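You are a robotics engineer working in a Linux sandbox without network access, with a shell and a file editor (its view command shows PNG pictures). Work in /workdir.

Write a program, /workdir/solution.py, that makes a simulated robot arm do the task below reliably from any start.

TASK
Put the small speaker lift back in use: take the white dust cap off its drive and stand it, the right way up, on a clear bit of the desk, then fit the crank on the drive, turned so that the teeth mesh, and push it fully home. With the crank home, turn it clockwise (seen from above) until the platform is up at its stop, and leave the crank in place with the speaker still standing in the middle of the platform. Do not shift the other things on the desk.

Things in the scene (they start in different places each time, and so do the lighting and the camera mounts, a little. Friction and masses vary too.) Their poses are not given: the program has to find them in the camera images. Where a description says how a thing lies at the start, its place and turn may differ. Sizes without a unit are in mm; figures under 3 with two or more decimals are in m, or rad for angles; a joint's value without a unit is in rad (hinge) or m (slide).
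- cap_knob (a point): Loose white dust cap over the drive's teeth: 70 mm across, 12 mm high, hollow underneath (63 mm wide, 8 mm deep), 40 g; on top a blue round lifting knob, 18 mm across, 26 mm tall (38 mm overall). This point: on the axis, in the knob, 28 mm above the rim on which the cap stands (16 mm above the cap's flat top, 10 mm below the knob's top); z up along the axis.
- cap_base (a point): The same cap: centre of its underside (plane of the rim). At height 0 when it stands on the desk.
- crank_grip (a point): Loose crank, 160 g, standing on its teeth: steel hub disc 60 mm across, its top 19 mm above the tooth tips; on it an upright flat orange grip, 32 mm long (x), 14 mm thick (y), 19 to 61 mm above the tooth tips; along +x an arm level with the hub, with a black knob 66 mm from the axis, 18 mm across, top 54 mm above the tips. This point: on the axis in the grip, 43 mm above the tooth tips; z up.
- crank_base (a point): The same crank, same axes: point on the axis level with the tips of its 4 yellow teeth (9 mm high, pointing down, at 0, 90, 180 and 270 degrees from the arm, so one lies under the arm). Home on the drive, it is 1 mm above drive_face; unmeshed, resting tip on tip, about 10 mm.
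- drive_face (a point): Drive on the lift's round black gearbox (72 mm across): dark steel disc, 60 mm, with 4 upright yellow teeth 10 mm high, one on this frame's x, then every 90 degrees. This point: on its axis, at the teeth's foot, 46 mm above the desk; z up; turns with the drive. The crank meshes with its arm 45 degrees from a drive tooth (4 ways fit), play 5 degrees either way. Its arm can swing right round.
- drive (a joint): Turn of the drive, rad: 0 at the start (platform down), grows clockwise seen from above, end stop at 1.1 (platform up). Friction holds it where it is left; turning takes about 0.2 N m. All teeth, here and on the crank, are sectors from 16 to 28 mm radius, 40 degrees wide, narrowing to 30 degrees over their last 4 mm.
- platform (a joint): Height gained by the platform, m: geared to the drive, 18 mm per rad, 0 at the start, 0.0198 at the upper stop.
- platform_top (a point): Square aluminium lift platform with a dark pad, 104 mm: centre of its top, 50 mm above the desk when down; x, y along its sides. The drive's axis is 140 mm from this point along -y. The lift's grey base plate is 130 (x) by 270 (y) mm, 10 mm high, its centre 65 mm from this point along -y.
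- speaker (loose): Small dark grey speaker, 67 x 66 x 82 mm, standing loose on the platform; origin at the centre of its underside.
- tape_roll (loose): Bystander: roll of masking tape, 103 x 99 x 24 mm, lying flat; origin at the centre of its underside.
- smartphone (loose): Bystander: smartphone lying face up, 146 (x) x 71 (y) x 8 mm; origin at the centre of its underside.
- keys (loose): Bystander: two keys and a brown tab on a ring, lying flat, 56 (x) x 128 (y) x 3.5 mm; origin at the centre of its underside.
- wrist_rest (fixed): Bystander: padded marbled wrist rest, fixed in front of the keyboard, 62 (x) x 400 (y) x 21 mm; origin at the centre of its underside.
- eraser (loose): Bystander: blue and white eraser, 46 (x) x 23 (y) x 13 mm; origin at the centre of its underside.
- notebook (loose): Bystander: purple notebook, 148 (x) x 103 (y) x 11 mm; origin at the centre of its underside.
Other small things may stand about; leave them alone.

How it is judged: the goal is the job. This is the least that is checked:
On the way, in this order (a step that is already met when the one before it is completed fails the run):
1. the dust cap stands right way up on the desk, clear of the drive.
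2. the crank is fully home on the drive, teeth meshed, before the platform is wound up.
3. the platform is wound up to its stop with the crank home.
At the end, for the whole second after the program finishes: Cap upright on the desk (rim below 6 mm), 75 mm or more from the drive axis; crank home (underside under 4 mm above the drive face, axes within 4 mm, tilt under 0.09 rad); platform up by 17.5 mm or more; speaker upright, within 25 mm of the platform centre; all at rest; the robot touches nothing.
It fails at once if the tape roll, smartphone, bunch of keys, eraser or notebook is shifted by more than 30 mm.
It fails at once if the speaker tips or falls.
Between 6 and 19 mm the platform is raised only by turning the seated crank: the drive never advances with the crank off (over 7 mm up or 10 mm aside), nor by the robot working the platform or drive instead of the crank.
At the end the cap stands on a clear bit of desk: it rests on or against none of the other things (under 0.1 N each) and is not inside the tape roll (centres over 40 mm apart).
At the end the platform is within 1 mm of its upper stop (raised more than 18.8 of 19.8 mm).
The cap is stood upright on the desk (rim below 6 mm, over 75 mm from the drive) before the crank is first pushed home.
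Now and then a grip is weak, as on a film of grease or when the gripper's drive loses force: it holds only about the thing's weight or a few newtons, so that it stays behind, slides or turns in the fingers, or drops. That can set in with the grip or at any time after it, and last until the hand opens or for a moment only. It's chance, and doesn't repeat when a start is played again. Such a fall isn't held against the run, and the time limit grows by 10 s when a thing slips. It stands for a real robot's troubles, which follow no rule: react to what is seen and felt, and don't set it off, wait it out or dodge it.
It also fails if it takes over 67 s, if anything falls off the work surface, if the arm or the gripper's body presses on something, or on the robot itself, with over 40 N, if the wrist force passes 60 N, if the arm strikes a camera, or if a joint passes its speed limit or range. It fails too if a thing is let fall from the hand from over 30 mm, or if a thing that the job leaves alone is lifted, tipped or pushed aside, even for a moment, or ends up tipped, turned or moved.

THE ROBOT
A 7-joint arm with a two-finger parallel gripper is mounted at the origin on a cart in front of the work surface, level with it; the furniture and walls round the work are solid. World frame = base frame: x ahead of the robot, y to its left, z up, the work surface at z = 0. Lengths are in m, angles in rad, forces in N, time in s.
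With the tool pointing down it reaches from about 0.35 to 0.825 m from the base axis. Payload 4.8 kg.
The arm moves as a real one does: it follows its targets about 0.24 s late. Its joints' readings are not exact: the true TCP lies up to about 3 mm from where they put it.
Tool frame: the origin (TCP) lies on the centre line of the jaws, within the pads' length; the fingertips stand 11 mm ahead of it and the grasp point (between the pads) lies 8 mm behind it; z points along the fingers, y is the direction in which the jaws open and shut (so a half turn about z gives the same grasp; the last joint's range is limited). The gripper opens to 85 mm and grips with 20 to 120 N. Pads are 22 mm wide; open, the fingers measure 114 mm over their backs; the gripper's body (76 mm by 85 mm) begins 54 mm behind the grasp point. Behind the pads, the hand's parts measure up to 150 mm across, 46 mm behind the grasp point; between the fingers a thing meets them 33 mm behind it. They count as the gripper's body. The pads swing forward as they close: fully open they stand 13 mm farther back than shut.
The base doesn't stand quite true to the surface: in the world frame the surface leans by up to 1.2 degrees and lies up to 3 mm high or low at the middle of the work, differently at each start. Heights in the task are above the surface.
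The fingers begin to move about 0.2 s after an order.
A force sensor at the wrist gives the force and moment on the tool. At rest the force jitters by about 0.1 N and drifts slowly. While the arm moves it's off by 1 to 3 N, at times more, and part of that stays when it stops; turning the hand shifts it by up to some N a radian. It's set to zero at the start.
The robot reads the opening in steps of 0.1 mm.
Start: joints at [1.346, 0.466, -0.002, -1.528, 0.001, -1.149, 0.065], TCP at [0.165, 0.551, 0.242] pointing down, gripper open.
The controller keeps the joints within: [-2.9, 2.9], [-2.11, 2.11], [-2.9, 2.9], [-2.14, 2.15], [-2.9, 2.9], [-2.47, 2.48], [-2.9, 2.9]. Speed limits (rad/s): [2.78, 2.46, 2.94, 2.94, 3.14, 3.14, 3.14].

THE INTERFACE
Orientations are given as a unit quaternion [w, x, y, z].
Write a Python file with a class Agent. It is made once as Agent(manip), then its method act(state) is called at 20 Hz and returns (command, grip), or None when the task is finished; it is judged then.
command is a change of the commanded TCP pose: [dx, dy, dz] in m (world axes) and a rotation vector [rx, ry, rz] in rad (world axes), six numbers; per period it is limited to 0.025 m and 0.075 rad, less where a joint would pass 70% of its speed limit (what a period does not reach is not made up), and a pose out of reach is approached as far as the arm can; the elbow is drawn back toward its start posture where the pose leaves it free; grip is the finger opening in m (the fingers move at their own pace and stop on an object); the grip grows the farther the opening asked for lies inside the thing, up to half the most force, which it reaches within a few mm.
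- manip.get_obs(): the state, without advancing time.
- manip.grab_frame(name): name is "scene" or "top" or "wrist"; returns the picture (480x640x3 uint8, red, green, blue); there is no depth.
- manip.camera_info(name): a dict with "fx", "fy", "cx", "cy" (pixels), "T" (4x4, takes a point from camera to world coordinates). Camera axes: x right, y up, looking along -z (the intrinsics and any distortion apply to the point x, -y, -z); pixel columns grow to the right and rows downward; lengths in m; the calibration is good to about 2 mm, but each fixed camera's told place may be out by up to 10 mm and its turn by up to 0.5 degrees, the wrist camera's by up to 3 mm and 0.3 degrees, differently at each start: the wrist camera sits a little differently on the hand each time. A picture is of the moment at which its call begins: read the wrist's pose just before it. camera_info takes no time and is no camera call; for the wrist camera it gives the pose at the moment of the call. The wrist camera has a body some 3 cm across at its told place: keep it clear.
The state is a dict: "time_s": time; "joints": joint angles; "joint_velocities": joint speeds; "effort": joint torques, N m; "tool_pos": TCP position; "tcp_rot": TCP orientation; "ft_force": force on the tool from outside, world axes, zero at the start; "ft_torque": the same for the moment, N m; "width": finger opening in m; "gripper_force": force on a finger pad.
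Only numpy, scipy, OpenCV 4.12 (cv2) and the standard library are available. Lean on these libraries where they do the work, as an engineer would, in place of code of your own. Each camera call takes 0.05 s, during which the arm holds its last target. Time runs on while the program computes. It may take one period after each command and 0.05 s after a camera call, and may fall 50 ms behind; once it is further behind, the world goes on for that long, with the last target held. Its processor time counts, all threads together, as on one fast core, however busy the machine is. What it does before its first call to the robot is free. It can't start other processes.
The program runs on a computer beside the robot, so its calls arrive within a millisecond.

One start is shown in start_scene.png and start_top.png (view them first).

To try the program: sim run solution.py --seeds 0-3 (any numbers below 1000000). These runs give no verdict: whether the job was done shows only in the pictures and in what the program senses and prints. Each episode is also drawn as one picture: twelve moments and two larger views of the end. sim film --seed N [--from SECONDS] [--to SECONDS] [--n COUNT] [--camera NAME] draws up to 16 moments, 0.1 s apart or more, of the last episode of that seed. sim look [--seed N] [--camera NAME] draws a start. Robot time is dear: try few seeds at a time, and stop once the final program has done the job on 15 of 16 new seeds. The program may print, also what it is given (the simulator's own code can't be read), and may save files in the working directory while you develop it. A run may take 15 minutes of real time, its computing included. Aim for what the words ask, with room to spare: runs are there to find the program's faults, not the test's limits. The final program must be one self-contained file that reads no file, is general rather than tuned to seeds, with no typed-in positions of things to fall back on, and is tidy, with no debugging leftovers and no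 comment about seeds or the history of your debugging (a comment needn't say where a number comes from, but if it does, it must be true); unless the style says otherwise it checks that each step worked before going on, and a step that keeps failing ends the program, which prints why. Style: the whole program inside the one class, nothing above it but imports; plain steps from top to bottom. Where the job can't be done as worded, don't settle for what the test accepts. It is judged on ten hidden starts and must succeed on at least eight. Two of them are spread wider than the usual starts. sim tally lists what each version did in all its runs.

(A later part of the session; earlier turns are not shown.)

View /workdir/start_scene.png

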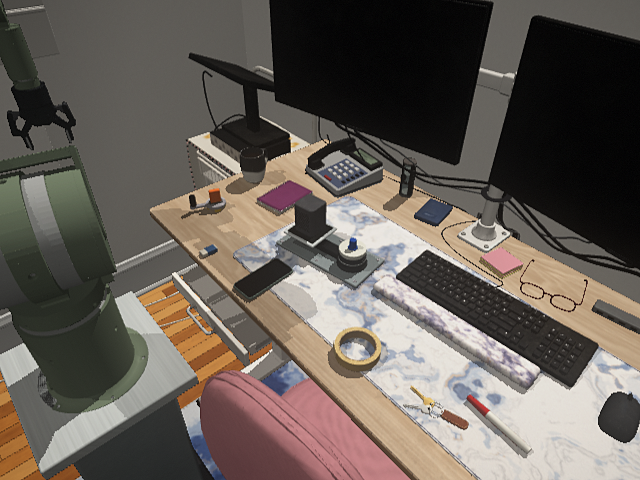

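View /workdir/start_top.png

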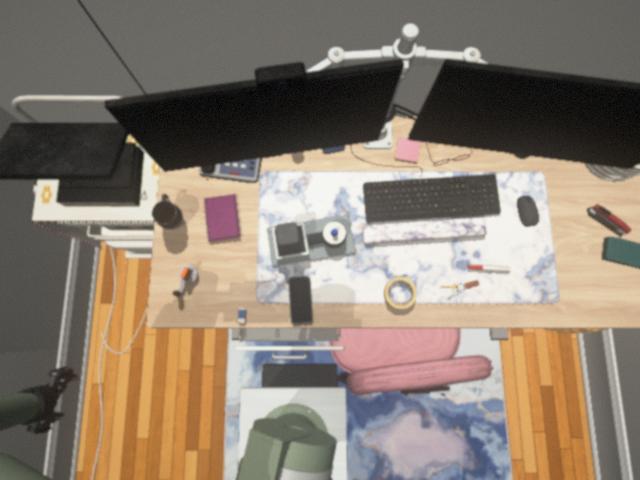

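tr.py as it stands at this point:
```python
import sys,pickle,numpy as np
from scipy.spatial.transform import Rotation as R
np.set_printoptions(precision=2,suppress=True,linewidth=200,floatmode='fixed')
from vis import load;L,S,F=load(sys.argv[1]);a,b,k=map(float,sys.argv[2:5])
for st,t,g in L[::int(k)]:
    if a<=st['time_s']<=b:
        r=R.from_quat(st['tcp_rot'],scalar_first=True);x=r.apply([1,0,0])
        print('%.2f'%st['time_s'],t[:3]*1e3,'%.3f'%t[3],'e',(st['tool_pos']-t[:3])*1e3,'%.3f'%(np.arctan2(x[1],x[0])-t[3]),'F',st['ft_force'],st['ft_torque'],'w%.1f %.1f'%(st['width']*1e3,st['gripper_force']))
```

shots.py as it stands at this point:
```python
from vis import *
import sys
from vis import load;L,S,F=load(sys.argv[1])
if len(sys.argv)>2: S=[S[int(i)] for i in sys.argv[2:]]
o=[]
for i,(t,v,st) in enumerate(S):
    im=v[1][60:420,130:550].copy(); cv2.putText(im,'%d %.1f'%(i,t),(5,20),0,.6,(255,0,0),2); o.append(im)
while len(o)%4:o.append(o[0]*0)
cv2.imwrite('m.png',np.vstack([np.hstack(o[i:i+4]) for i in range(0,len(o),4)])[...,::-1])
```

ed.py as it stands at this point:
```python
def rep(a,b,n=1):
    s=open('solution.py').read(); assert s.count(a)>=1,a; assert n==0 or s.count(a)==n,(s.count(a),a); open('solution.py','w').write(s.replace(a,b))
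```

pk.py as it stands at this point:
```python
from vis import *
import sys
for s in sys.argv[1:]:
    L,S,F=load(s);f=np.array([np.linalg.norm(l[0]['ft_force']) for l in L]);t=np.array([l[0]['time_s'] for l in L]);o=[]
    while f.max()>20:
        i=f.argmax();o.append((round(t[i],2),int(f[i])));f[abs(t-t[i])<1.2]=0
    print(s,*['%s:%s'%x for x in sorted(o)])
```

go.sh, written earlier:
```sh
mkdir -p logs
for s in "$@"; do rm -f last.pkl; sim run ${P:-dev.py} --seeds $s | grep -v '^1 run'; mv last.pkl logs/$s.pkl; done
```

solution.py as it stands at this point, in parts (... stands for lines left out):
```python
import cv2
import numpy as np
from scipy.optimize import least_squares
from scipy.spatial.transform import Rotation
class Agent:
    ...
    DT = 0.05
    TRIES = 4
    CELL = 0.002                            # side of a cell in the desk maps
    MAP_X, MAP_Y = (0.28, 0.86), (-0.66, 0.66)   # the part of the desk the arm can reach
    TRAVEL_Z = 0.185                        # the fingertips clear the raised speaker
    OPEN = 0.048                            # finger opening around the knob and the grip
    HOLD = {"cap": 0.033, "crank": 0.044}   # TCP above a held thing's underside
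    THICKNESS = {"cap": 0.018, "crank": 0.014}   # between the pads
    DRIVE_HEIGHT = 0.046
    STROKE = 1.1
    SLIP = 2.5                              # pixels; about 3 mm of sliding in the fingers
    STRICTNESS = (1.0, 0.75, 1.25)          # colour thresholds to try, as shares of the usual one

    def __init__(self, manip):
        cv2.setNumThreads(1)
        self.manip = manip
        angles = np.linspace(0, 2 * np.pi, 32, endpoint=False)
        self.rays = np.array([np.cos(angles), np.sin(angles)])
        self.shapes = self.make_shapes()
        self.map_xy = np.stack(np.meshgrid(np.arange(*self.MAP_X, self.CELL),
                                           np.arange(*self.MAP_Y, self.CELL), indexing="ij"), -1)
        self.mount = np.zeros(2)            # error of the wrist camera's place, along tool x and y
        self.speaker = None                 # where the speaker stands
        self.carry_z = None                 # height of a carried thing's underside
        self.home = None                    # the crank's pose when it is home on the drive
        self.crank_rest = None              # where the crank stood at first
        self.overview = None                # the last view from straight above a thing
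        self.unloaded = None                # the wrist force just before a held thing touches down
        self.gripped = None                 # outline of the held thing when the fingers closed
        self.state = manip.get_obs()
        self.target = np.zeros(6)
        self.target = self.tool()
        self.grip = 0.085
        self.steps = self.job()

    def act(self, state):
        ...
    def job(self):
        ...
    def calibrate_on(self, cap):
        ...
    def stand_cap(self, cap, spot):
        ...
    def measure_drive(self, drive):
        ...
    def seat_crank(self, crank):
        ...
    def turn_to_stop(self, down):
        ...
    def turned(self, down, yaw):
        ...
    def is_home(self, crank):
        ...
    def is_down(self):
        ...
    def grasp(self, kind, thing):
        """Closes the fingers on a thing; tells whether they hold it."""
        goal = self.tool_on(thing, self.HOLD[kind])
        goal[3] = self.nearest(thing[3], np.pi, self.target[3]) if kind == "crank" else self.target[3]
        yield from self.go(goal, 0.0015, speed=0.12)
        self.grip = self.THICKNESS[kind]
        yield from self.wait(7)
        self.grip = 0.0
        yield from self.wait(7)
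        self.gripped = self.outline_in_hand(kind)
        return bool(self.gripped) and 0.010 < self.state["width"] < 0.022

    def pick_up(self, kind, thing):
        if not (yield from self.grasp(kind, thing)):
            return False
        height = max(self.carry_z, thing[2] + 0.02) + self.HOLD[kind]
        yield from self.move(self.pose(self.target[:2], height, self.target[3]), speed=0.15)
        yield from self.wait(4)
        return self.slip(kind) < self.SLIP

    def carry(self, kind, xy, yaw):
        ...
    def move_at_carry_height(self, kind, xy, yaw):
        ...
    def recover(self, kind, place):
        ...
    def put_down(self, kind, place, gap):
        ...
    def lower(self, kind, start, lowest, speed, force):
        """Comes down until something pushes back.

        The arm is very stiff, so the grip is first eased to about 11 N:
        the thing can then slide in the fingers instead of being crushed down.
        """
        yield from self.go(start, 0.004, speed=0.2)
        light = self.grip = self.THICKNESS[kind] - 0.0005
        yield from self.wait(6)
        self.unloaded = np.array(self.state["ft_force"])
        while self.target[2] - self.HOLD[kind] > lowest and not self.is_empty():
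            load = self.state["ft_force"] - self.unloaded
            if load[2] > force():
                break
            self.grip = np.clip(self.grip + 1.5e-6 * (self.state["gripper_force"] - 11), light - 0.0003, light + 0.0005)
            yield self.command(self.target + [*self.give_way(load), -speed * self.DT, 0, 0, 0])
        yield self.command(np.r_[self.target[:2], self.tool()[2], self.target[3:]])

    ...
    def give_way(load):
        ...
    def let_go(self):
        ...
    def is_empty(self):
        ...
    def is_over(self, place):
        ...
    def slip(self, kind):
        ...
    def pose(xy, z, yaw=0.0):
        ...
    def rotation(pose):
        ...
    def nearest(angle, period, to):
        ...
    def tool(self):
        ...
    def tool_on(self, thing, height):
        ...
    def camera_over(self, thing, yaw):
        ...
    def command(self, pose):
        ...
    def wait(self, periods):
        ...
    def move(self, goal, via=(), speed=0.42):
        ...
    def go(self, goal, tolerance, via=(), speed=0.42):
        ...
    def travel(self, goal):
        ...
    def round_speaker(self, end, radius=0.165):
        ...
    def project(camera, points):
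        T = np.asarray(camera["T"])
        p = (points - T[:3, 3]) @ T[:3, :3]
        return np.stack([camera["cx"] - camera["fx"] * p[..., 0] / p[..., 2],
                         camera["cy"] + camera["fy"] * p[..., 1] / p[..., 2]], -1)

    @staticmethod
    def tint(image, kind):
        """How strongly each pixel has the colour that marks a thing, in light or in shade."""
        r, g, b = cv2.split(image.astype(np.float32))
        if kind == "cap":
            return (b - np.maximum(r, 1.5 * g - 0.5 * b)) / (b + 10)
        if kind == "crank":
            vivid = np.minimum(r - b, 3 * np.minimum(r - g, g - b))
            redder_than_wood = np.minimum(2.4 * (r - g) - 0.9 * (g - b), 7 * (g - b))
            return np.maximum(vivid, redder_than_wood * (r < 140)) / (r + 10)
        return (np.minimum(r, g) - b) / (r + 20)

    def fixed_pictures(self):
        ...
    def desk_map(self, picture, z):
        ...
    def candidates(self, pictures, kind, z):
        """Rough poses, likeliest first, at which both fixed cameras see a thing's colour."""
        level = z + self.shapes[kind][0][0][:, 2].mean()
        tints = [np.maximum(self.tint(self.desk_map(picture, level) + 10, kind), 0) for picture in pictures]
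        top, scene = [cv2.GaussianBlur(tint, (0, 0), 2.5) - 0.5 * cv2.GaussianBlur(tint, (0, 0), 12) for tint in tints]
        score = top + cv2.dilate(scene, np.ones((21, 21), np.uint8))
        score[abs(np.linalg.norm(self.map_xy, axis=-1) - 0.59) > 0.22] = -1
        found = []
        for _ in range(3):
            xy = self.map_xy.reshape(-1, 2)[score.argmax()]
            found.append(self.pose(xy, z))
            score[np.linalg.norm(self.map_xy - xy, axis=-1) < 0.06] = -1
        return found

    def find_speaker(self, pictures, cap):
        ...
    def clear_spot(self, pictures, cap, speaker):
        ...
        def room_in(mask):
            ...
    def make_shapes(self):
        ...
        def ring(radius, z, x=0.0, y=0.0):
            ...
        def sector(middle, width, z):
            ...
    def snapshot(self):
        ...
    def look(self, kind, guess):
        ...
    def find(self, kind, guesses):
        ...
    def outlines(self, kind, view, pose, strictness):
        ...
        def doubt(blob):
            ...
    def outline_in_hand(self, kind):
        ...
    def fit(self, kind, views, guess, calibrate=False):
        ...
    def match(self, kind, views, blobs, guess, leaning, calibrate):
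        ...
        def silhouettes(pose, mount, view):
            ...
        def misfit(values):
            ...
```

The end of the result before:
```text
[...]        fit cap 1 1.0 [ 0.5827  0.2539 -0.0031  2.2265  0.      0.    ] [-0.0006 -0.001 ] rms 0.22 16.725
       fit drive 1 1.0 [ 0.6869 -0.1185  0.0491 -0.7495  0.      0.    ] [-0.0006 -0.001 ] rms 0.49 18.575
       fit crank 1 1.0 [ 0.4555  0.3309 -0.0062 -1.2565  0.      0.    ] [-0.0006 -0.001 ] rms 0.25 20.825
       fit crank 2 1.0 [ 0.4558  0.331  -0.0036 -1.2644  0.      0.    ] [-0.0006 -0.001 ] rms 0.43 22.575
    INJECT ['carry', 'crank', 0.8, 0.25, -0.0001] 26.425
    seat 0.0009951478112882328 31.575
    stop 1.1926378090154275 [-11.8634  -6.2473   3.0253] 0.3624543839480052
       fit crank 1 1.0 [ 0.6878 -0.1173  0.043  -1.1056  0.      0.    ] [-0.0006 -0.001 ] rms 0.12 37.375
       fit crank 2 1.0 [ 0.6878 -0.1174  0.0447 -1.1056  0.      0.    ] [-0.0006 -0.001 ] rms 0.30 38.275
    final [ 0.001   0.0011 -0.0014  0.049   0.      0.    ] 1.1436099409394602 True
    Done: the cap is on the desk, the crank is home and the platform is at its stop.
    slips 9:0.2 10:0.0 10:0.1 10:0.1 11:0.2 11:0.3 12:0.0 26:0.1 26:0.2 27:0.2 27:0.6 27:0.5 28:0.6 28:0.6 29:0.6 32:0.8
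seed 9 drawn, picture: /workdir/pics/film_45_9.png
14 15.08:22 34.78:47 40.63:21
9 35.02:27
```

```bash
cd /workdir; python3 tr.py 14 33.9 35.5 1;  python3 tr.py 14 40.4 45 3; python3 shots.py 14 21 22 23 24
```

View /workdir/m.png

```text
33.93 [541.24 -78.42  42.01] -0.696 e [0.32 0.41 1.08] 0.000 F [-0.05  0.17 -0.08] [-0.00  0.00  0.01] w48.0 0.0
33.98 [541.24 -78.42  42.01] -0.696 e [0.29 0.43 0.97] 0.000 F [-0.20  0.19  0.08] [ 0.01 -0.00  0.00] w48.0 0.0
34.03 [541.24 -78.42  42.01] -0.696 e [0.25 0.43 0.87] 0.000 F [-0.19  0.25  0.31] [ 0.00 -0.00  0.01] w48.0 0.0
34.08 [541.24 -78.42  42.01] -0.696 e [0.21 0.43 0.77] 0.000 F [-0.18  0.19  0.32] [0.01 0.00 0.01] w48.0 0.0
34.13 [541.24 -78.42  42.01] -0.696 e [0.17 0.42 0.68] 0.000 F [-0.15  0.30  0.29] [ 0.01 -0.00  0.02] w48.0 0.0
34.18 [541.24 -78.42  42.01] -0.696 e [0.12 0.42 0.60] 0.000 F [-0.27  0.25 -0.22] [-0.00 -0.01  0.00] w42.1 0.0
34.23 [541.24 -78.42  42.01] -0.696 e [0.07 0.41 0.52] 0.000 F [-0.24  0.31  0.11] [ 0.01 -0.01  0.01] w34.8 0.0
34.28 [541.24 -78.42  42.01] -0.696 e [0.03 0.41 0.44] 0.000 F [-0.28  0.35  0.02] [ 0.00 -0.00 -0.00] w27.3 0.0
34.33 [541.24 -78.42  42.01] -0.696 e [-0.02  0.41  0.36] -0.000 F [-0.20  0.23  0.12] [ 0.00 -0.00  0.01] w19.7 0.0
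34.38 [541.24 -78.42  42.01] -0.696 e [-0.07  0.41  0.29] 0.000 F [0.01 0.18 0.22] [-0.00  0.00 -0.00] w14.4 0.0
34.43 [541.24 -78.42  42.01] -0.696 e [-0.13  0.38  0.23] 0.000 F [0.26 0.05 1.08] [-0.02 -0.04  0.02] w14.0 0.4
34.48 [541.24 -78.42  42.01] -0.696 e [-0.16  0.38  0.17] 0.000 F [0.66 0.31 1.15] [ 0.02 -0.08  0.01] w14.0 0.5
34.53 [541.24 -78.42  42.01] -0.696 e [-0.08  0.34  0.24] 0.000 F [-4.82  4.18 26.94] [0.79 0.91 0.02] w13.2 60.0
34.58 [541.24 -78.42  42.01] -0.696 e [-0.06  0.34  0.22] 0.000 F [-6.54  4.34 29.76] [0.80 1.20 0.03] w13.2 60.1
34.63 [541.24 -78.42  42.01] -0.696 e [-0.04  0.33  0.22] 0.000 F [-8.24  5.05 33.46] [0.91 1.55 0.03] w13.2 60.7
34.73 [541.24 -78.42  42.55] -0.696 e [ 0.01  0.32 -0.35] 0.000 F [-11.89   6.28  41.57] [1.15 2.28 0.03] w13.2 61.9
34.78 [541.24 -78.42  44.16] -0.696 e [ 0.03  0.31 -1.98] 0.000 F [-13.50   6.85  45.06] [1.28 2.58 0.02] w13.2 62.4
34.83 [541.24 -78.42  46.81] -0.696 e [ 0.10  0.27 -4.60] 0.000 F [-9.75  5.63 36.40] [1.02 1.86 0.01] w13.2 61.7
34.88 [541.24 -78.42  50.43] -0.696 e [ 0.23  0.25 -8.12] 0.000 F [-2.99  1.17  8.62] [0.18 0.55 0.00] w13.2 58.3
34.93 [541.24 -78.42  54.92] -0.696 e [  0.46   0.28 -12.34] 0.000 F [ 0.12  0.30 -1.42] [-0.00 -0.00 -0.00] w13.2 58.4
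34.98 [541.24 -78.42  60.18] -0.696 e [  0.90   0.27 -16.90] 0.000 F [-0.37  0.21 -1.94] [-0.01  0.00  0.01] w13.2 58.4
35.03 [541.24 -78.42  66.08] -0.696 e [  0.42   0.30 -21.25] 0.000 F [-0.05  1.04 -2.14] [-0.02 -0.05  0.00] w13.2 58.4
35.08 [541.24 -78.42  72.47] -0.696 e [ -1.12   0.47 -25.03] 0.000 F [-0.51  1.02 -1.97] [-0.01  0.01  0.01] w13.2 58.4
35.13 [541.24 -78.42  79.20] -0.696 e [ -2.28   0.64 -28.01] -0.000 F [-0.98 -0.05 -2.55] [-0.00 -0.01  0.00] w13.2 58.4
35.18 [541.24 -78.42  86.09] -0.696 e [ -3.22   0.80 -30.10] -0.000 F [ 0.52 -0.12 -2.27] [-0.01 -0.02  0.00] w13.2 58.4
35.23 [541.24 -78.42  92.99] -0.696 e [ -4.18   0.98 -31.37] -0.000 F [ 0.72  0.78 -2.30] [-0.01 -0.03  0.00] w13.2 58.4
35.28 [541.24 -78.42  99.72] -0.696 e [ -5.02   1.15 -31.84] -0.000 F [-0.32  1.31 -3.46] [-0.01  0.03  0.01] w13.2 58.4
35.33 [541.24 -78.42 106.11] -0.696 e [ -4.74   1.26 -31.20] -0.000 F [-0.45  0.86 -2.99] [-0.02  0.04  0.01] w13.2 58.4
35.38 [541.24 -78.42 112.01] -0.696 e [ -3.35   1.27 -29.55] -0.000 F [-0.28  0.60 -1.76] [-0.00  0.01 -0.00] w13.2 58.4
35.43 [541.24 -78.42 117.27] -0.696 e [ -1.55   1.23 -27.17] 0.000 F [ 0.43 -0.47 -1.28] [-0.00 -0.02  0.01] w13.2 58.4
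35.48 [541.24 -78.42 121.76] -0.696 e [ -0.03   0.95 -24.35] -0.000 F [ 0.86 -0.07 -1.26] [-0.01 -0.02  0.01] w13.2 58.4
40.53 [711.44 -43.12  87.98] -0.217 e [0.31 0.40 2.62] -0.000 F [-0.49  0.95  3.04] [ 0.05  0.15 -0.02] w13.8 11.7
40.73 [711.44 -43.12  90.61] -0.220 e [ 0.40  0.42 -0.21] 0.003 F [-2.25  2.37 19.54] [ 0.29  0.58 -0.02] w13.8 13.6
40.88 [711.44 -43.12  91.06] -0.242 e [ 0.33  0.44 -0.66] 0.025 F [ 0.74  1.81 17.18] [ 0.14 -0.05  0.02] w13.8 13.3
41.03 [711.44 -43.12  91.13] -0.287 e [-0.28  0.54 -0.82] 0.055 F [ 0.27  0.36 -0.02] [-0.00 -0.05  0.01] w14.2 0.2
41.18 [711.44 -43.12  91.01] -0.352 e [-1.36  0.47 -0.71] 0.084 F [ 0.62 -0.09  0.88] [-0.01 -0.11  0.01] w14.2 0.6
41.33 [711.44 -43.12  91.00] -0.420 e [-2.09  0.49 -1.24] 0.099 F [2.70 1.11 4.59] [ 0.09 -0.46  0.19] w14.2 6.5
41.48 [711.44 -43.12  91.01] -0.487 e [-1.60  0.63 -1.30] 0.103 F [-0.48  2.18  9.72] [0.20 0.18 0.19] w14.2 7.2
41.63 [711.44 -43.12  91.17] -0.555 e [-1.59  0.78 -1.41] 0.105 F [0.97 1.06 6.31] [ 0.22 -0.14  0.19] w14.2 7.0
41.78 [711.44 -43.12  91.25] -0.622 e [-1.54  0.90 -1.49] 0.105 F [1.40 1.64 6.03] [ 0.31 -0.25  0.21] w14.2 7.0
41.93 [711.44 -43.12  91.30] -0.690 e [-1.49  1.01 -1.53] 0.106 F [2.22 2.50 4.71] [ 0.40 -0.38  0.20] w14.2 6.9
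42.08 [711.44 -43.12  91.33] -0.757 e [-1.42  1.12 -1.53] 0.106 F [2.18 2.45 3.74] [ 0.47 -0.50  0.21] w14.2 7.0
42.23 [711.44 -43.12  91.33] -0.825 e [-1.35  1.21 -1.52] 0.106 F [2.78 2.59 3.76] [ 0.55 -0.60  0.21] w14.2 7.0
42.38 [711.44 -43.12  91.33] -0.892 e [-1.27  1.30 -1.51] 0.106 F [3.21 3.15 3.29] [ 0.62 -0.68  0.21] w14.2 7.0
42.53 [711.44 -43.12  91.31] -0.960 e [-1.21  1.39 -1.49] 0.106 F [3.52 4.07 3.10] [ 0.71 -0.76  0.21] w14.2 7.4
42.68 [711.44 -43.12  91.30] -1.027 e [-1.12  1.47 -1.46] 0.106 F [4.10 3.62 3.18] [ 0.78 -0.84  0.21] w14.2 7.4
42.83 [711.44 -43.12  91.27] -1.095 e [-1.03  1.54 -1.43] 0.106 F [5.29 3.80 3.07] [ 0.83 -0.93  0.22] w14.2 7.5
42.98 [711.47 -43.12  91.26] -1.162 e [-0.97  1.60 -1.40] 0.106 F [4.87 4.00 3.65] [ 0.89 -0.99  0.22] w14.2 7.8
43.13 [711.49 -43.12  91.25] -1.230 e [-0.89  1.66 -1.38] 0.106 F [5.05 5.21 2.94] [ 0.95 -1.07  0.22] w14.2 7.8
43.28 [711.51 -43.10  91.23] -1.290 e [-0.81  1.69 -1.35] 0.098 F [5.46 4.64 2.85] [ 0.99 -1.14  0.21] w14.2 7.8
43.43 [711.54 -43.08  91.21] -1.327 e [-0.74  1.70 -1.34] 0.074 F [5.76 5.38 3.44] [ 1.03 -1.17  0.22] w14.2 7.7
43.58 [711.59 -43.04  91.23] -1.344 e [-0.70  1.70 -1.38] 0.045 F [5.92 5.47 5.08] [ 1.05 -1.18  0.21] w14.2 7.5
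43.73 [711.65 -43.00  91.26] -1.358 e [-0.74  1.66 -1.40] 0.029 F [6.30 5.62 4.60] [ 1.08 -1.33  0.21] w14.2 7.5
43.88 [711.73 -42.95  91.29] -1.371 e [-0.76  1.83 -1.46] 0.022 F [7.08 1.48 5.68] [ 0.26 -1.45  0.21] w14.2 8.0
44.03 [711.77 -43.02  91.46] -1.385 e [-0.54  2.49 -1.77] 0.020 F [-0.61 -6.94 14.34] [-1.32 -0.02  0.18] w14.2 8.1
44.18 [711.77 -43.12  91.82] -1.398 e [-0.50  2.77 -2.46] 0.020 F [-1.86 -6.24 16.15] [-1.14  0.30  0.18] w14.2 8.7
44.33 [711.77 -43.18  92.21] -1.412 e [-0.37  2.95 -3.21] 0.020 F [-4.27 -5.66 16.38] [-0.99  0.77  0.17] w14.2 8.3
44.48 [711.74 -43.23  92.59] -1.425 e [-0.20  3.04 -3.90] 0.020 F [-6.15 -4.71 17.50] [-0.89  1.14  0.17] w14.2 8.2
44.63 [711.65 -43.26  92.93] -1.439 e [ 0.17  3.19 -4.06] 0.020 F [-7.45 -4.85  8.43] [-0.89  1.43  0.16] w14.2 7.5
44.78 [711.53 -43.29  92.92] -1.452 e [ 0.55  3.41 -3.76] 0.020 F [-8.22 -5.17  2.57] [-1.09  1.67  0.35] w14.2 12.4
44.93 [711.53 -43.29  92.92] -1.452 e [ 0.30  3.40 -3.77] 0.009 F [-3.54 -4.84  1.62] [-1.12  0.73  0.50] w14.2 16.9
```

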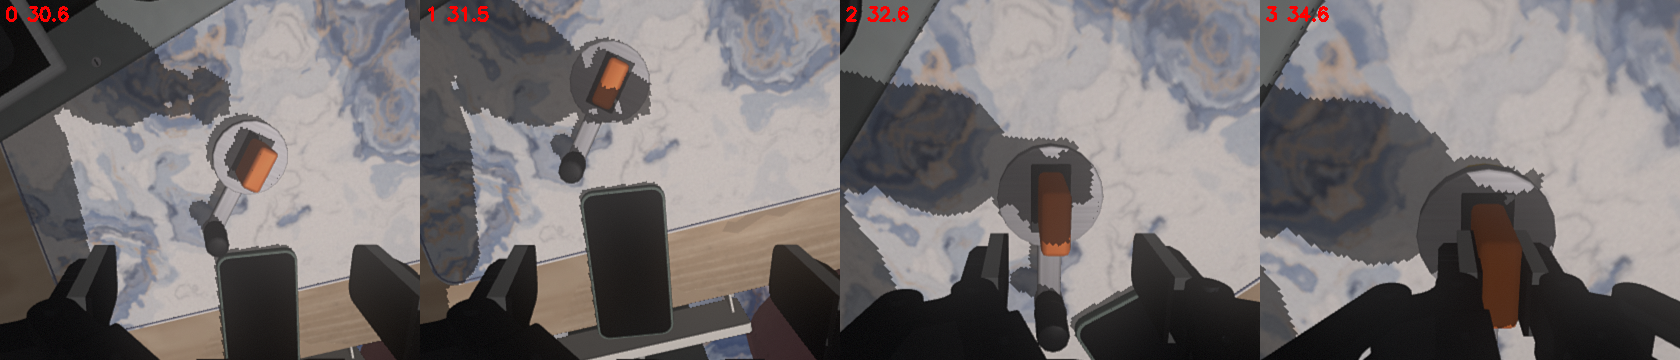

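```bash
cd /workdir; python3 - <<'E'
from ed import rep
rep('''        self.grip = self.THICKNESS[kind]
        yield from self.wait(7)
        self.grip = 0.0
        yield from self.wait(7)
''','''        self.grip = self.THICKNESS[kind] - self.LIGHT_GRIP
        yield from self.wait(10)
''')
rep('self.THICKNESS[kind] - 0.0005','self.THICKNESS[kind] - self.LIGHT_GRIP')
rep('    DRIVE_HEIGHT =','    LIGHT_GRIP = 0.0005                     # asking this much less than that gives a light grip\n    DRIVE_HEIGHT =')
rep('''        yield from self.wait(4)
        return self.slip''','''        self.grip = 0.0
        yield from self.wait(5)
        return self.slip''')
rep('Closes the fingers on a thing;','Closes the fingers lightly on a thing;')
rep('''    def pick_up(self, kind, thing):
''','''    def pick_up(self, kind, thing):
        """Lifts a thing to carrying height and grips it firmly; tells whether it came along."""
''')
rep('def tint(image, kind):','def tint(image, kind, shade=True):')
rep("that marks a thing, in light or in shade.","that marks a thing, optionally in deep shade too.")
rep('redder_than_wood * (r < 140))','redder_than_wood * (r < 140) * shade)')
rep('self.desk_map(picture, level) + 10, kind), 0) for picture in pictures]','self.desk_map(picture, level) + 10, kind, shade=False), 0)\n                 for picture in pictures]')
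import re
s=open('solution.py').read()
s=re.sub(r'\n +print\("(final|seat|stop|   fit)".*','',s)
open('solution.py','w').write(s)
E
cat >> dev.py <<'E'
    def fit(s,k,v,g,calibrate=False):
        s.errs=[];r=super().fit(k,v,g,calibrate)
        if r is None or r[4:].any() or min(s.errs)>.65: print('  FIT',k,len(v),r,np.round(s.errs,2),s.state['time_s'])
        return r
    def match(s,*a):
        r=super().match(*a);s.errs.append(r[2]);return r
    def turn_to_stop(s,d):
        s.down=d;print('seat %.1f t=%.1f'%((s.tool()[2]-s.home[2]-.044)*1e3,s.state['time_s']));return super().turn_to_stop(d)
    def find(s,k,g):
        r=yield from super().find(k,g)
        if hasattr(s,'down'): print('final',(r-s.home)[:3]*1e3,'turned %.3f'%s.turned(s.down,r[3]))
        return r
E
sed -n 1,260p solution.py; bash go.sh 15 16 17 18 | grep -v -e drawn -e printed;python3 pk.py 15 16 17 18
```

```text
import cv2
import numpy as np
from scipy.optimize import least_squares
from scipy.spatial.transform import Rotation


class Agent:
    """Uncaps the speaker lift, fits its crank and winds it up.

    Every step is a generator that yields one (command, grip) per period.
    A pose is [x, y, z, yaw, lean about x, lean about y]. A thing's pose is that of
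    the middle of its underside; the tool points down when its lean is zero.
    """

    DT = 0.05
    TRIES = 4
    CELL = 0.002                            # side of a cell in the desk maps
    MAP_X, MAP_Y = (0.28, 0.86), (-0.66, 0.66)   # the part of the desk the arm can reach
    TRAVEL_Z = 0.185                        # the fingertips clear the raised speaker
    OPEN = 0.048                            # finger opening around the knob and the grip
    HOLD = {"cap": 0.033, "crank": 0.044}   # TCP above a held thing's underside
    THICKNESS = {"cap": 0.018, "crank": 0.014}   # between the pads
    LIGHT_GRIP = 0.0005                     # asking this much less than that gives a light grip
    DRIVE_HEIGHT = 0.046
    STROKE = 1.1
    SLIP = 2.5                              # pixels; about 3 mm of sliding in the fingers
    STRICTNESS = (1.0, 0.75, 1.25)          # colour thresholds to try, as shares of the usual one

    def __init__(self, manip):
        cv2.setNumThreads(1)
        self.manip = manip
        angles = np.linspace(0, 2 * np.pi, 32, endpoint=False)
        self.rays = np.array([np.cos(angles), np.sin(angles)])
        self.shapes = self.make_shapes()
        self.map_xy = np.stack(np.meshgrid(np.arange(*self.MAP_X, self.CELL),
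                                           np.arange(*self.MAP_Y, self.CELL), indexing="ij"), -1)
        self.mount = np.zeros(2)            # error of the wrist camera's place, along tool x and y
        self.speaker = None                 # where the speaker stands
        self.carry_z = None                 # height of a carried thing's underside
        self.home = None                    # the crank's pose when it is home on the drive
        self.crank_rest = None              # where the crank stood at first
        self.overview = None                # the last view from straight above a thing
        self.unloaded = None                # the wrist force just before a held thing touches down
        self.gripped = None                 # outline of the held thing when the fingers closed
        self.state = manip.get_obs()
        self.target = np.zeros(6)
        self.target = self.tool()
        self.grip = 0.085
        self.steps = self.job()

    def act(self, state):
        self.state = state
        try:
            return next(self.steps, None)
        except RuntimeError as why:
            print("Stopped:", why)
            return None

    # ---------------------------------------------------------------- the job

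    def job(self):
        # 1. Rough places from the fixed cameras.
        pictures = self.fixed_pictures()
        rough_cap = self.candidates(pictures, "cap", self.DRIVE_HEIGHT)[0]
        cranks = self.candidates(pictures, "crank", 0.0)
        speaker = self.find_speaker(pictures, rough_cap)
        spot = self.clear_spot(pictures, rough_cap, speaker)

        # 2. Measure the cap closely, which also calibrates the cameras.
        cap = yield from self.calibrate_on(rough_cap)
        shift = cap[:2] - rough_cap[:2]
        self.speaker = speaker + shift
        face = cap[2] - 0.002
        self.carry_z = face + 0.038

        # 3. Stand the cap on the desk.
        yield from self.stand_cap(cap, self.pose(spot + shift, face - self.DRIVE_HEIGHT))

        # 4. Measure the drive's teeth, then the crank.
        if not (yield from self.measure_drive(self.pose(cap[:2], face))):
            raise RuntimeError("the drive's teeth cannot be seen")
        down = self.home[3]
        crank = self.crank_rest = yield from self.find("crank", cranks)

        for _ in range(self.TRIES):
            # 5. Mesh the crank with the drive and push it home.
            yield from self.seat_crank(crank)

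            # 6. Wind until the stop is felt, and let go.
            felt_stop = yield from self.turn_to_stop(down)
            self.home[3] = self.tool()[3]
            yield from self.let_go()

            # 7. Check by eye that the crank is home and has made the whole stroke.
            crank = yield from self.find("crank", [self.home])
            if felt_stop and self.is_home(crank) and self.turned(down, crank[3]) > self.STROKE - 0.02:
                print("Done: the cap is on the desk, the crank is home and the platform is at its stop.")
                return
            print("The crank is not home at the stop yet.")
        raise RuntimeError("the platform could not be wound up")

    def calibrate_on(self, cap):
        """Two looks a quarter turn apart show where the wrist camera sits; a third gives depth."""
        views = []
        for yaw in (1.4, 0.0):
            yield from self.travel(self.camera_over(cap, yaw))
            views.append(self.snapshot())
            cap = self.fit("cap", views[-1:], cap)
            if cap is None:
                raise RuntimeError("the cap is not where the fixed cameras put it")
        self.grip = self.OPEN
        yield from self.go(self.pose(cap[:2], cap[2] + 0.075, yaw), 0.008)
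        cap = self.fit("cap", views + [self.snapshot()], cap, calibrate=True)
        if cap is None:
            raise RuntimeError("the wrist camera's looks at the cap disagree")
        return cap

    def stand_cap(self, cap, spot):
        for _ in range(self.TRIES):
            if (yield from self.pick_up("cap", cap)) and (yield from self.carry("cap", spot[:2], self.target[3])):
                yield from self.put_down("cap", spot, 0.012)
                cap = yield from self.look("cap", spot)
                if cap is not None and np.linalg.norm(cap[:2] - spot[:2]) < 0.01 and abs(cap[2] - spot[2]) < 0.016:
                    return
                print("The cap is not standing on its spot.")
            else:
                print("The cap slipped.")
                yield from self.recover("cap", cap if self.is_over(cap) else spot)
            cap = yield from self.find("cap", [self.pose(self.target[:2], spot[2] + 0.02)])
            if np.linalg.norm(cap[:2] - spot[:2]) < 0.01 and abs(cap[2] - spot[2]) < 0.012 and not cap[4:].any():
                return
        raise RuntimeError("the cap could not be stood on the desk")

    def measure_drive(self, drive):
        """Works out the crank's home pose from the drive's teeth; tells whether they were seen."""
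        teeth = yield from self.look("drive", drive)
        if teeth is not None:
            self.home = self.pose(teeth[:2], drive[2] + 0.001, teeth[3] + np.pi / 4)
        return teeth is not None

    def seat_crank(self, crank):
        """Ends with the crank home on the drive and lightly held."""
        for _ in range(self.TRIES):
            if self.is_home(crank):
                held = yield from self.grasp("crank", crank)
                above = np.r_[self.target[:4], 0, 0]
            else:
                yaw = self.nearest(self.home[3], np.pi / 2, np.clip(self.target[3], 0.0, 1.0))
                held = (yield from self.pick_up("crank", crank)) and (yield from self.carry("crank", self.home[:2], yaw))
                above = self.pose(self.home[:2], self.home[2] + self.HOLD["crank"] + 0.014, yaw)
            if held:
                yield from self.lower("crank", above, self.home[2] - 0.010, 0.008, lambda: 7 if self.is_down() else 16)
                if self.is_down() and self.slip("crank") < 2 * self.SLIP:
                    return
            print("The crank slipped or did not go home.")
            in_mesh = self.is_over(self.home) and self.is_down()
            yield from (self.let_go() if in_mesh else self.recover("crank", self.crank_rest))
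            left_at = self.home if self.is_over(self.home) else self.pose(self.target[:2], self.crank_rest[2] + 0.01)
            if held and not self.is_over(self.home):
                yield from self.measure_drive(self.home - [0, 0, 0.001, 0, 0, 0])
            crank = yield from self.find("crank", [left_at])
        raise RuntimeError("the crank could not be fitted")

    def turn_to_stop(self, down):
        """Turns the crank clockwise, pressed lightly home; tells whether the stop was felt."""
        start, already = self.target, self.turned(down, self.target[3])
        unloaded = self.state["ft_torque"][2]
        torques, rate = [], 0.0
        self.grip = self.THICKNESS["crank"] + 0.0002    # the pads then press only as hard as the turning needs
        while 0.008 < self.state["width"] < 0.022:
            ordered, turned = [already + start[3] - pose[3] for pose in (self.target, self.tool())]
            load = self.state["ft_force"] - self.unloaded
            torques.append(self.state["ft_torque"][2] - unloaded)
            if turned > self.STROKE and torques[-1] > max(np.median(torques[-20:]), 0.2) + 0.13:
                return True
            if ordered > self.STROKE + 0.35 or torques[-1] > 0.8 or np.linalg.norm(load) > 40:
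                break
            rate += np.clip((0.45 if ordered < self.STROKE - 0.08 else 0.09) - rate, -0.05, 0.05)
            z = np.clip(self.target[2] + 1e-5 * (load[2] - 5), start[2] - 0.002, start[2] + 0.0025)
            yield self.command(self.pose(self.target[:2] + self.give_way(load), z, self.target[3] - rate * self.DT))
        return False

    def turned(self, down, yaw):
        """How far a meshed crank at this yaw has turned from its yaw with the platform down."""
        return self.nearest(down - yaw, np.pi / 2, self.STROKE / 2 + 0.03)

    def is_home(self, crank):
        return np.linalg.norm(crank[:2] - self.home[:2]) < 0.004 and crank[2] < self.home[2] + 0.0045 and not crank[4:].any()

    def is_down(self):
        """Whether the hand is too low for the crank to be resting on the tooth tips."""
        return self.tool()[2] - self.HOLD["crank"] < self.home[2] + 0.0055

    # ---------------------------------------------------------------- handling

    def grasp(self, kind, thing):
        """Closes the fingers lightly on a thing; tells whether they hold it."""
        goal = self.tool_on(thing, self.HOLD[kind])
        goal[3] = self.nearest(thing[3], np.pi, self.target[3]) if kind == "crank" else self.target[3]
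        yield from self.go(goal, 0.0015, speed=0.12)
        self.grip = self.THICKNESS[kind] - self.LIGHT_GRIP
        yield from self.wait(10)
        self.gripped = self.outline_in_hand(kind)
        return bool(self.gripped) and 0.010 < self.state["width"] < 0.022

    def pick_up(self, kind, thing):
        """Lifts a thing to carrying height and grips it firmly; tells whether it came along."""
        if not (yield from self.grasp(kind, thing)):
            return False
        height = max(self.carry_z, thing[2] + 0.02) + self.HOLD[kind]
        yield from self.move(self.pose(self.target[:2], height, self.target[3]), speed=0.15)
        self.grip = 0.0
        yield from self.wait(5)
        return self.slip(kind) < self.SLIP

    def carry(self, kind, xy, yaw):
        """Takes the held thing round the speaker, and stops as soon as it slips."""
        for period, step in enumerate(self.move_at_carry_height(kind, xy, yaw)):
            yield step
            if self.is_empty() or (period % 8 == 7 and self.slip(kind) > self.SLIP):
                yield from self.move(np.r_[self.tool()[:2], self.target[2:]])
                return False
        return self.slip(kind) < self.SLIP

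    def move_at_carry_height(self, kind, xy, yaw):
        z = max(self.carry_z + self.HOLD[kind], self.target[2])
        yield from self.go(self.pose(xy, z, yaw), 0.005, via=[np.r_[p, z] for p in self.round_speaker(xy)])

    def recover(self, kind, place):
        """Sets a badly held thing down at a safe place; ends with the hand open above the thing."""
        if not self.is_empty() and not self.is_over(place):
            yield from self.move(self.pose(self.target[:2], self.carry_z + self.HOLD[kind] + 0.02, self.target[3]), speed=0.15)
            for step in self.move_at_carry_height(kind, place[:2], self.target[3]):
                yield step
                if self.is_empty():
                    yield from self.move(np.r_[self.tool()[:2], self.target[2:]])
                    break
        if self.is_empty():
            yield from self.let_go()
        else:
            yield from self.put_down(kind, place, min(0.012 + 0.002 * self.slip(kind), 0.035))

    def put_down(self, kind, place, gap):
        start = self.pose(place[:2], min(place[2] + self.HOLD[kind] + gap, self.target[2]), self.target[3])
        yield from self.lower(kind, start, place[2] - 0.019, 0.012, lambda: 3)
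        yield from self.let_go()

    def lower(self, kind, start, lowest, speed, force):
        """Comes down until something pushes back.

        The arm is very stiff, so the grip is first eased to about 11 N:
        the thing can then slide in the fingers instead of being crushed down.
        """
        yield from self.go(start, 0.004, speed=0.2)
        light = self.grip = self.THICKNESS[kind] - self.LIGHT_GRIP
        yield from self.wait(6)
        self.unloaded = np.array(self.state["ft_force"])
        while self.target[2] - self.HOLD[kind] > lowest and not self.is_empty():
            load = self.state["ft_force"] - self.unloaded
            if load[2] > force():
seed 15: ran (34.15 s, 0.15 s of it while the program computed)
  peaks (forces smoothed over 0.04 s; joint_speed as a share of its limit): {'wrist_N': 28.24, 'joint_speed': 0.39}
    seat -2.4 t=26.3
    final [ 0.5738  0.085  -0.3091] turned 1.110
    Done: the cap is on the desk, the crank is home and the platform is at its stop.
    slips 8:0.0 9:0.0 9:0.1 10:0.1 10:0.1 21:0.1 22:0.2 22:0.2 22:0.2 23:0.3 26:0.2
seed 16: ran (38.23 s, 0.13 s of it while the program computed)
  peaks (forces smoothed over 0.04 s; joint_speed as a share of its limit): {'wrist_N': 22.35, 'joint_speed': 0.39}
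    seat -0.9 t=29.7
    final [ 0.1597  0.2392 -0.7742] turned 1.179
    Done: the cap is on the desk, the crank is home and the platform is at its stop.
    slips 9:0.3 9:0.2 10:0.2 10:0.2 11:0.2 11:0.3 24:0.2 24:0.2 25:0.2 25:0.2 26:0.3 26:0.3 26:0.3 30:0.0
seed 17: ran (37.33 s, 0.18 s of it while the program computed)
  peaks (forces smoothed over 0.04 s; joint_speed as a share of its limit): {'wrist_N': 25.58, 'joint_speed': 0.38}
    seat -1.5 t=29.0
    final [ 0.3699 -0.3793 -2.1089] turned 1.141
    Done: the cap is on the desk, the crank is home and the platform is at its stop.
    slips 9:0.0 9:0.0 10:0.0 10:0.0 11:0.0 11:0.0 11:0.1 23:0.2 24:0.2 24:0.3 25:0.3 25:0.3 26:0.3 26:0.3 29:0.4
seed 18: ran (38.54 s, 0.14 s of it while the program computed)
  peaks (forces smoothed over 0.04 s; joint_speed as a share of its limit): {'wrist_N': 28.05, 'joint_speed': 0.39}
    seat -2.3 t=30.3
    final [-0.2944  0.0766 -3.2476] turned 1.136
    Done: the cap is on the desk, the crank is home and the platform is at its stop.
    slips 9:0.2 9:0.2 10:0.1 10:0.3 11:0.2 11:0.2 24:0.1 25:0.0 25:0.0 25:0.0 26:0.0 26:0.0 27:0.0 27:0.2 30:0.2
15 29.95:29
16 13.88:20 22.88:21 29.78:20 33.23:21
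17 32.68:26
18 33.94:29
```

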